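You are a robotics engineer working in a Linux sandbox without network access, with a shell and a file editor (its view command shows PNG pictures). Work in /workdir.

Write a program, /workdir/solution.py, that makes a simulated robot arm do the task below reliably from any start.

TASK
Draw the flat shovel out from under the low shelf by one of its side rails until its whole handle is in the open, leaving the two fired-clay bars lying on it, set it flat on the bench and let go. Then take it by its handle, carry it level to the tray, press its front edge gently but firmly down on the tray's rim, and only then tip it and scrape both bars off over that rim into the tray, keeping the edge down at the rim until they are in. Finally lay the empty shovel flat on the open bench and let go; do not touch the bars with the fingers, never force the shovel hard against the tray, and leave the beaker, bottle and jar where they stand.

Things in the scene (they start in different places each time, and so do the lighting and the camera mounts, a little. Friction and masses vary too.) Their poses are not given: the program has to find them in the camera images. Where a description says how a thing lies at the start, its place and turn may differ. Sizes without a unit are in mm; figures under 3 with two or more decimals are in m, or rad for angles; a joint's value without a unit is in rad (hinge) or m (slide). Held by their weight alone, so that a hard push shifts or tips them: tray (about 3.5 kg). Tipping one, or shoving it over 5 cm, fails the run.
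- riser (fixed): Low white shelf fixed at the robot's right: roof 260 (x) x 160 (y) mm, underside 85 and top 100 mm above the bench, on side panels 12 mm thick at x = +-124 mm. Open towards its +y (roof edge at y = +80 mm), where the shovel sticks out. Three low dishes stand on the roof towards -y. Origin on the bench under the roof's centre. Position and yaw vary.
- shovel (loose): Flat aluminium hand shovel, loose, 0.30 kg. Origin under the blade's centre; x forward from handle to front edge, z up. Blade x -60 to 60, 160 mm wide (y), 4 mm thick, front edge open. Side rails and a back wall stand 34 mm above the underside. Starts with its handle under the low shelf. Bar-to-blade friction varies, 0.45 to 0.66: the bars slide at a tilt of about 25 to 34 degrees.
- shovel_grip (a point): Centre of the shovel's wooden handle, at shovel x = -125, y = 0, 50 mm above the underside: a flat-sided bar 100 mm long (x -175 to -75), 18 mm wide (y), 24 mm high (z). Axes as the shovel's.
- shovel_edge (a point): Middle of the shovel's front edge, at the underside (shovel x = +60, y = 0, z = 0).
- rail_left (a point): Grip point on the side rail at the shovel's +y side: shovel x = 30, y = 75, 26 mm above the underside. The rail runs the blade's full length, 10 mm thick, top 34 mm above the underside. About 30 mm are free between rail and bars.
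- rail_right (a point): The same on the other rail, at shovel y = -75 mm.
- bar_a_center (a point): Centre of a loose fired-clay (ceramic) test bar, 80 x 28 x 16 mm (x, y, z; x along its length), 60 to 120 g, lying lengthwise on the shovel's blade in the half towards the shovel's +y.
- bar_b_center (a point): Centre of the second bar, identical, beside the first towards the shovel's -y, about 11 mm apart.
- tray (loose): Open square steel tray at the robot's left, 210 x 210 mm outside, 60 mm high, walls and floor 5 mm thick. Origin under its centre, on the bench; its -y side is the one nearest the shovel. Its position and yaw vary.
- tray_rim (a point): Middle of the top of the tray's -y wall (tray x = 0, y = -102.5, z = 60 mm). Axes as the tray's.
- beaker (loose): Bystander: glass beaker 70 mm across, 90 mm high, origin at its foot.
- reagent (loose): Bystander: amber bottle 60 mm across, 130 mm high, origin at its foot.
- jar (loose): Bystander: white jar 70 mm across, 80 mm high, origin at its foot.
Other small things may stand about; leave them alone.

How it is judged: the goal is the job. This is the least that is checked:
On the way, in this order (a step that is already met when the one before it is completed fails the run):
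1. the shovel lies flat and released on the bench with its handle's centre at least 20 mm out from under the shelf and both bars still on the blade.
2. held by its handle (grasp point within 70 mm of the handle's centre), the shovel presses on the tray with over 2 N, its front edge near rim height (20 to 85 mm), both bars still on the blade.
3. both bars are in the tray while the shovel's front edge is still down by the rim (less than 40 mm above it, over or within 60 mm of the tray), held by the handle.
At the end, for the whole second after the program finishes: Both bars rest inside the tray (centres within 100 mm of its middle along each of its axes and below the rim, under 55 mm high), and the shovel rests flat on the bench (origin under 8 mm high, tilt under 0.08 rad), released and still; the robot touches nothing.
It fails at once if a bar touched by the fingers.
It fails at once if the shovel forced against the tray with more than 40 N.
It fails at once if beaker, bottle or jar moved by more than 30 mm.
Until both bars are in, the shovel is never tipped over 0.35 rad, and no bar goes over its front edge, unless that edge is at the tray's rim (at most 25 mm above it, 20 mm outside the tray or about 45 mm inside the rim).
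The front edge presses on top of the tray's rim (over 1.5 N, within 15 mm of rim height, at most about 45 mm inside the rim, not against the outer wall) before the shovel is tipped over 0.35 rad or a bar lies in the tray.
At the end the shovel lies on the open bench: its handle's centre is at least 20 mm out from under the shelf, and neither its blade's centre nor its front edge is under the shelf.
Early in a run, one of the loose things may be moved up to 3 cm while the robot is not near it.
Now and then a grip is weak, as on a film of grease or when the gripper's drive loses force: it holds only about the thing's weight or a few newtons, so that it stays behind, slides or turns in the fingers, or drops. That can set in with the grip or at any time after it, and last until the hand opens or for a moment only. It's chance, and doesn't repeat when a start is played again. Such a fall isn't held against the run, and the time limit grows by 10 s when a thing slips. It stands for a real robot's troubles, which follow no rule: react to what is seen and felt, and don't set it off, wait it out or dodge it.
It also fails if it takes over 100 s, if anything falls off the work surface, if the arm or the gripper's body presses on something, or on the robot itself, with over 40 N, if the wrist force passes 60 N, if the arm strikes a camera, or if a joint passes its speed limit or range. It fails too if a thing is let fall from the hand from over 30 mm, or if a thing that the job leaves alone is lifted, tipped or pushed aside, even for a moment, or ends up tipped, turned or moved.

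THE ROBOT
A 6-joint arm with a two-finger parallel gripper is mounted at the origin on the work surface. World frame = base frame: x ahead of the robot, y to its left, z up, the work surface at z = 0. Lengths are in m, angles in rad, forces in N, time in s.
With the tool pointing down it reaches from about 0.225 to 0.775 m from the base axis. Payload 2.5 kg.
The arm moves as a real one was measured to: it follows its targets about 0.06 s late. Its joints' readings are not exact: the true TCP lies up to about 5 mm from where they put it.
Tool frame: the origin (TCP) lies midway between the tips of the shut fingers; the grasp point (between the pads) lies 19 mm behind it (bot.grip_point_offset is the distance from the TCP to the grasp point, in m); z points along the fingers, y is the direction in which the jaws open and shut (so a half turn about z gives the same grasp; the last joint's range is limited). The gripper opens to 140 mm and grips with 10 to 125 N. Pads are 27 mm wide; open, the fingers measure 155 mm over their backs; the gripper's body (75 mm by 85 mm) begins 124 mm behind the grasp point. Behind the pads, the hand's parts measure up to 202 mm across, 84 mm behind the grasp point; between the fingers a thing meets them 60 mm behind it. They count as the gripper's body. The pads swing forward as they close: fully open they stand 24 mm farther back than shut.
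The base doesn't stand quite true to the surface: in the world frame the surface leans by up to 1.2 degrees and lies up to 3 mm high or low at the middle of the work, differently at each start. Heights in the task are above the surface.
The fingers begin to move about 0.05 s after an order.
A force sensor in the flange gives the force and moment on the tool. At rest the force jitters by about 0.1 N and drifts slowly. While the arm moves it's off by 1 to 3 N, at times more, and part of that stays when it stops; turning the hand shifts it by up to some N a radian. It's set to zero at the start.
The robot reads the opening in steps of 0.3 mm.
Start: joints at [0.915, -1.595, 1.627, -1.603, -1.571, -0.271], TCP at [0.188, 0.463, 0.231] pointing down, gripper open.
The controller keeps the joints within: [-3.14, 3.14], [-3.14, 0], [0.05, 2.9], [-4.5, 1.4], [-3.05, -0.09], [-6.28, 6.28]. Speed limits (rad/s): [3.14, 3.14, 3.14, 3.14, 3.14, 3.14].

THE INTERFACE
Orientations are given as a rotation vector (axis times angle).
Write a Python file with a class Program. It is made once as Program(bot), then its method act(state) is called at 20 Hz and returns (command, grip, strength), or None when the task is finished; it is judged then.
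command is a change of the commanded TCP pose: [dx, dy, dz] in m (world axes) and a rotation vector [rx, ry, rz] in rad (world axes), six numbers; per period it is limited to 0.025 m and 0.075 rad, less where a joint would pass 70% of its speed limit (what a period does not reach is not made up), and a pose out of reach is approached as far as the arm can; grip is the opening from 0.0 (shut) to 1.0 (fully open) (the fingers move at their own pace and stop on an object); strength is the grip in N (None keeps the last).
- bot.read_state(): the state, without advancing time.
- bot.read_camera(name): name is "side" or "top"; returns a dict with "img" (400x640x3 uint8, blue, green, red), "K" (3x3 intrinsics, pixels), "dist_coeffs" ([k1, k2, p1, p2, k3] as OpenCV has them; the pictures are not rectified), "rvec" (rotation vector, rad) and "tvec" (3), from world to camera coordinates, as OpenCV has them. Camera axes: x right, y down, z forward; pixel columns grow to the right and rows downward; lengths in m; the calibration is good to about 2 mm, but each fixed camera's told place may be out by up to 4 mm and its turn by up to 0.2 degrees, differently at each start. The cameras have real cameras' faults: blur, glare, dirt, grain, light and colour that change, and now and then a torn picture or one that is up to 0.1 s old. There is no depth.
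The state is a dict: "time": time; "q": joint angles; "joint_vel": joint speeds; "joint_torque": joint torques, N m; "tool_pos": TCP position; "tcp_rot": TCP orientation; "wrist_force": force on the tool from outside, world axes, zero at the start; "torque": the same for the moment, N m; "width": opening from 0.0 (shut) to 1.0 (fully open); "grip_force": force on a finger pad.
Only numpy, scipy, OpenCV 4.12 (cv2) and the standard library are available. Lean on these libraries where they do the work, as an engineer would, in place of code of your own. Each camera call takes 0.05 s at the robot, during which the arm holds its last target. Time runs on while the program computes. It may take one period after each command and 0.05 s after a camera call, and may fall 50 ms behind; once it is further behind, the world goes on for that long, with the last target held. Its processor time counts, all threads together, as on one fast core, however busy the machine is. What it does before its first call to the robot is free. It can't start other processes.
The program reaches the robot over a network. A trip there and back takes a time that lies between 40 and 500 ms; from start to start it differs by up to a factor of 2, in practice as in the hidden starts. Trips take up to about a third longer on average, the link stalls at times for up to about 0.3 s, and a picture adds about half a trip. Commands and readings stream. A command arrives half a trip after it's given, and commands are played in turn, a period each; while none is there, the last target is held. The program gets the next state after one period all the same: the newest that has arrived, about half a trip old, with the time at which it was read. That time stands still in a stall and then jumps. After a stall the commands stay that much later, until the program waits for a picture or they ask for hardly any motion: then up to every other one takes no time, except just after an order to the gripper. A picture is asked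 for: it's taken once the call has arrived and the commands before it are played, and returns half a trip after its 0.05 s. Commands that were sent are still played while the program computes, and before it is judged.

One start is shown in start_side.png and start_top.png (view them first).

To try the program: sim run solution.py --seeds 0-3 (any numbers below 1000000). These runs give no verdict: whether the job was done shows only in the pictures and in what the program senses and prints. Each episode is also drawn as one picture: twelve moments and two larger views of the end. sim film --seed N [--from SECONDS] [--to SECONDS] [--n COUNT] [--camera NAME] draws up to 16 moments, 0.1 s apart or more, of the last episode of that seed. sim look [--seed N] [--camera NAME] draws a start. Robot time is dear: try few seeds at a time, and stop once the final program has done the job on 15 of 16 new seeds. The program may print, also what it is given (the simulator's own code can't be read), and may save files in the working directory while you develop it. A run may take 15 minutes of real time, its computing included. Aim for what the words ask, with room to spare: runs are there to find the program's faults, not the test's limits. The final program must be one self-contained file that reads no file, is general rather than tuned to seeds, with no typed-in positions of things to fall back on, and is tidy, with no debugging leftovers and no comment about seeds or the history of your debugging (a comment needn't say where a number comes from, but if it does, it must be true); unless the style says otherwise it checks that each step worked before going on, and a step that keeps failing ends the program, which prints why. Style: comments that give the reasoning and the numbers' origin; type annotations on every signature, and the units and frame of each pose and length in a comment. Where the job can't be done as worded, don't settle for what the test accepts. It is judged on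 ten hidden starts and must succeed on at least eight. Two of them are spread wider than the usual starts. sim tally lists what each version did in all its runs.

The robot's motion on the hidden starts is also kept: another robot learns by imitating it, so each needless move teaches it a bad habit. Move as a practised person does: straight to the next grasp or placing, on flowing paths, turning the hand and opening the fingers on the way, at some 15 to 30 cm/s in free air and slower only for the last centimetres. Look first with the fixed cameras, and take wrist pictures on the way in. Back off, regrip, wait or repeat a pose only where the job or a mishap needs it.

View /workdir/start_side.png

View /workdir/start_top.png

```bash
cd /workdir; ls -la; sim --help; sim run --help; sim look --help; sim film --help; nproc; python3 -V; python3 -c "import scipy,numpy,cv2;print(scipy.__version__,numpy.__version__,cv2.__version__)"
```

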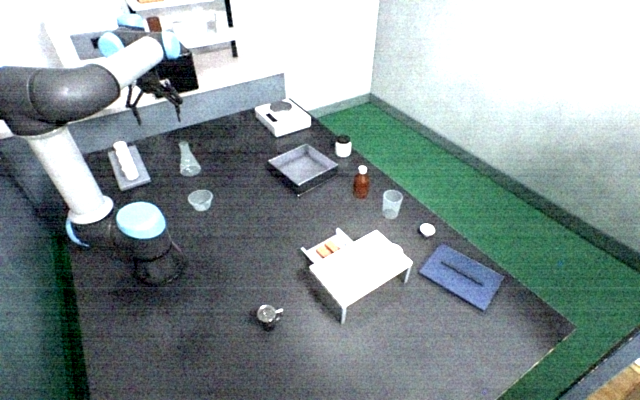

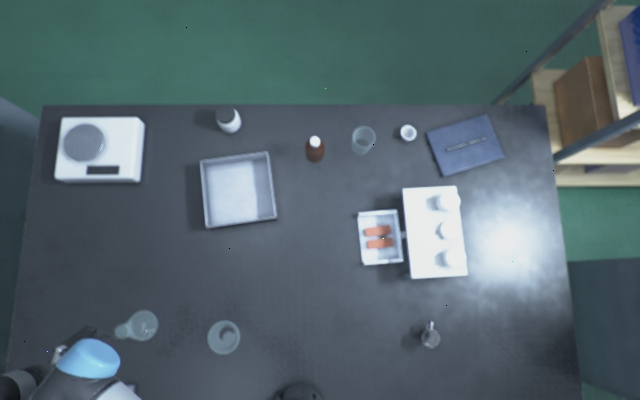

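```text
total 668
drwxr-xr-x  3 agent agent   4096 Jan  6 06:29 .
drwxr-xr-x 23 root  root    4096 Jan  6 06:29 ..
drwxr-xr-x  2 agent agent   4096 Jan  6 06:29 pics
-rw-r--r--  1 agent agent 391621 Jan  1  1970 start_side.png
-rw-r--r--  1 agent agent 277207 Jan  1  1970 start_top.png
usage: sim [-h] {run,look,film,tally} ...

positional arguments:
  {run,look,film,tally}

options:
  -h, --help            show this help message and exit
usage: sim run [-h] [--seeds SEEDS] [--film] program

positional arguments:
  program

options:
  -h, --help     show this help message and exit
  --seeds SEEDS
  --film
usage: sim look [-h] [--seed SEED] [--camera CAMERA]

options:
  -h, --help       show this help message and exit
  --seed SEED
  --camera CAMERA
usage: sim film [-h] [--seed SEED] [--from START] [--to STOP] [--n N]
                [--camera CAMERA]

options:
  -h, --help       show this help message and exit
  --seed SEED
  --from START
  --to STOP
  --n N
  --camera CAMERA
4
Python 3.13.15
1.16.1 2.3.5 4.12.0
```

```bash
cd /workdir; ls -la pics; time sim look --seed 1; sim look --seed 2 --camera top; ls -la pics; sim tally
```

```bash
cd /workdir; python3 -c "
import cv2
a=cv2.imread('start_top.png');b=cv2.imread('start_side.png')
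cv2.imwrite('/tmp/z.png',cv2.resize(a[130:300,180:490],None,fx=4,fy=4,interpolation=cv2.INTER_CUBIC))
cv2.imwrite('/tmp/z2.png',cv2.resize(b[130:330,240:450],None,fx=5,fy=5,interpolation=cv2.INTER_CUBIC))"
```

View /tmp/z.png

View /tmp/z2.png

```text
total 8
drwxr-xr-x 2 agent agent 4096 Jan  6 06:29 .
drwxr-xr-x 3 agent agent 4096 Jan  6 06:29 ..
picture: /workdir/pics/look_1.png
picture: /workdir/pics/look_2.png
total 764
drwxr-xr-x 2 agent agent   4096 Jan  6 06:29 .
drwxr-xr-x 3 agent agent   4096 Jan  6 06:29 ..
-rw-r--r-- 1 agent agent 260245 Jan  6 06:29 look_1.png
-rw-r--r-- 1 agent agent 508564 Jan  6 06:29 look_2.png
no runs yet

real	0m5.168s
user	0m0.041s
sys	0m0.014s
```

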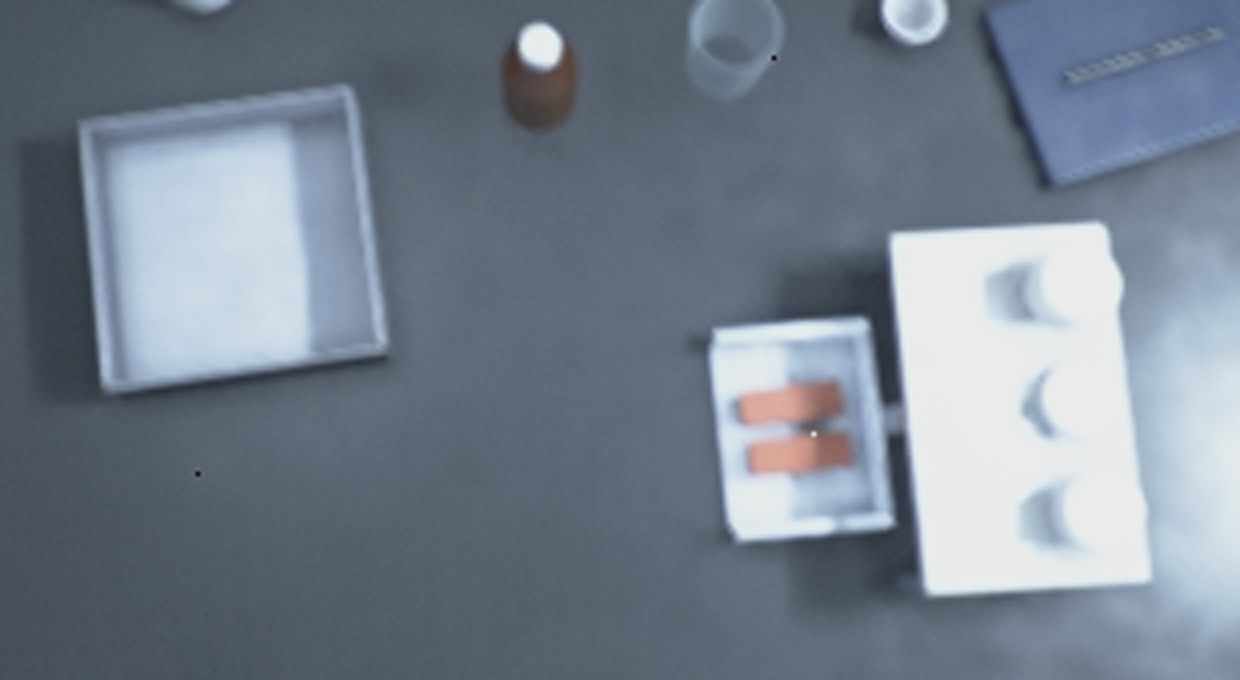

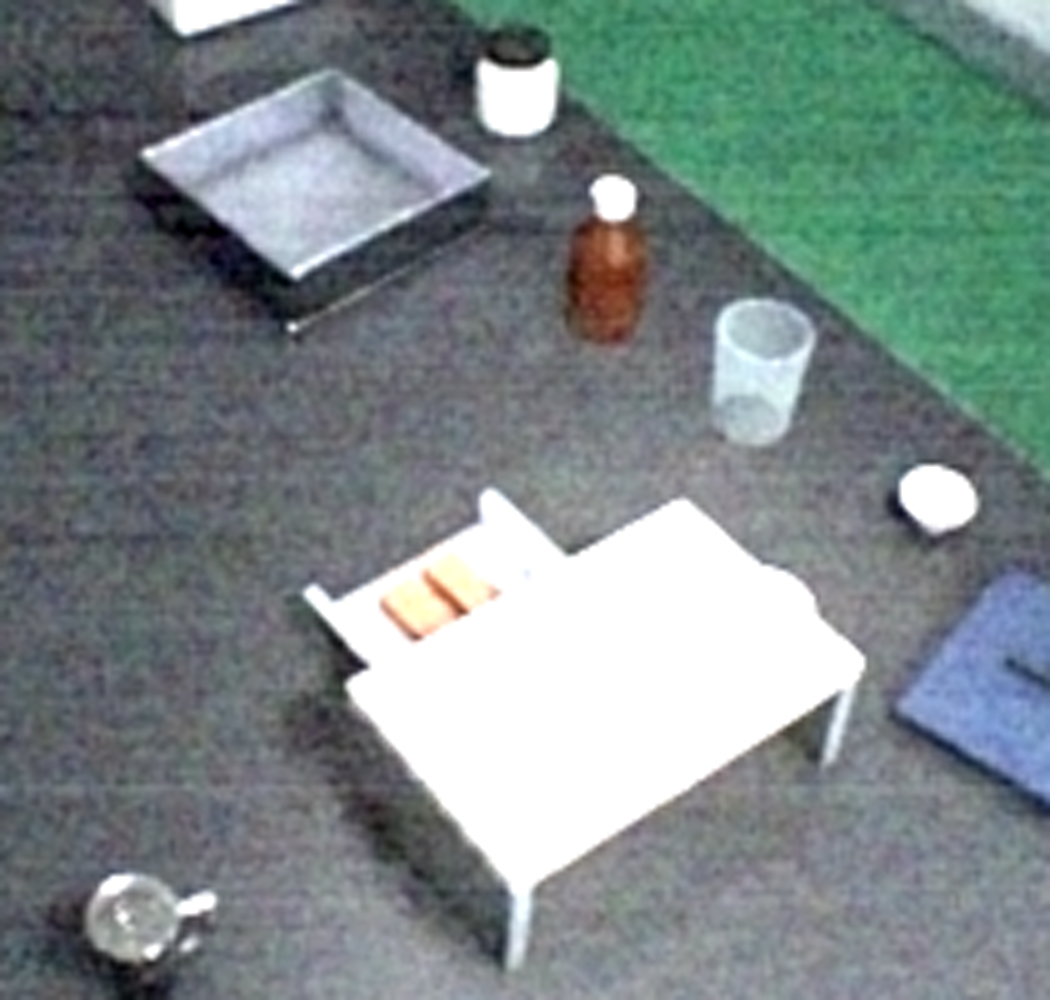

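View /workdir/pics/look_1.png

View /workdir/pics/look_2.png

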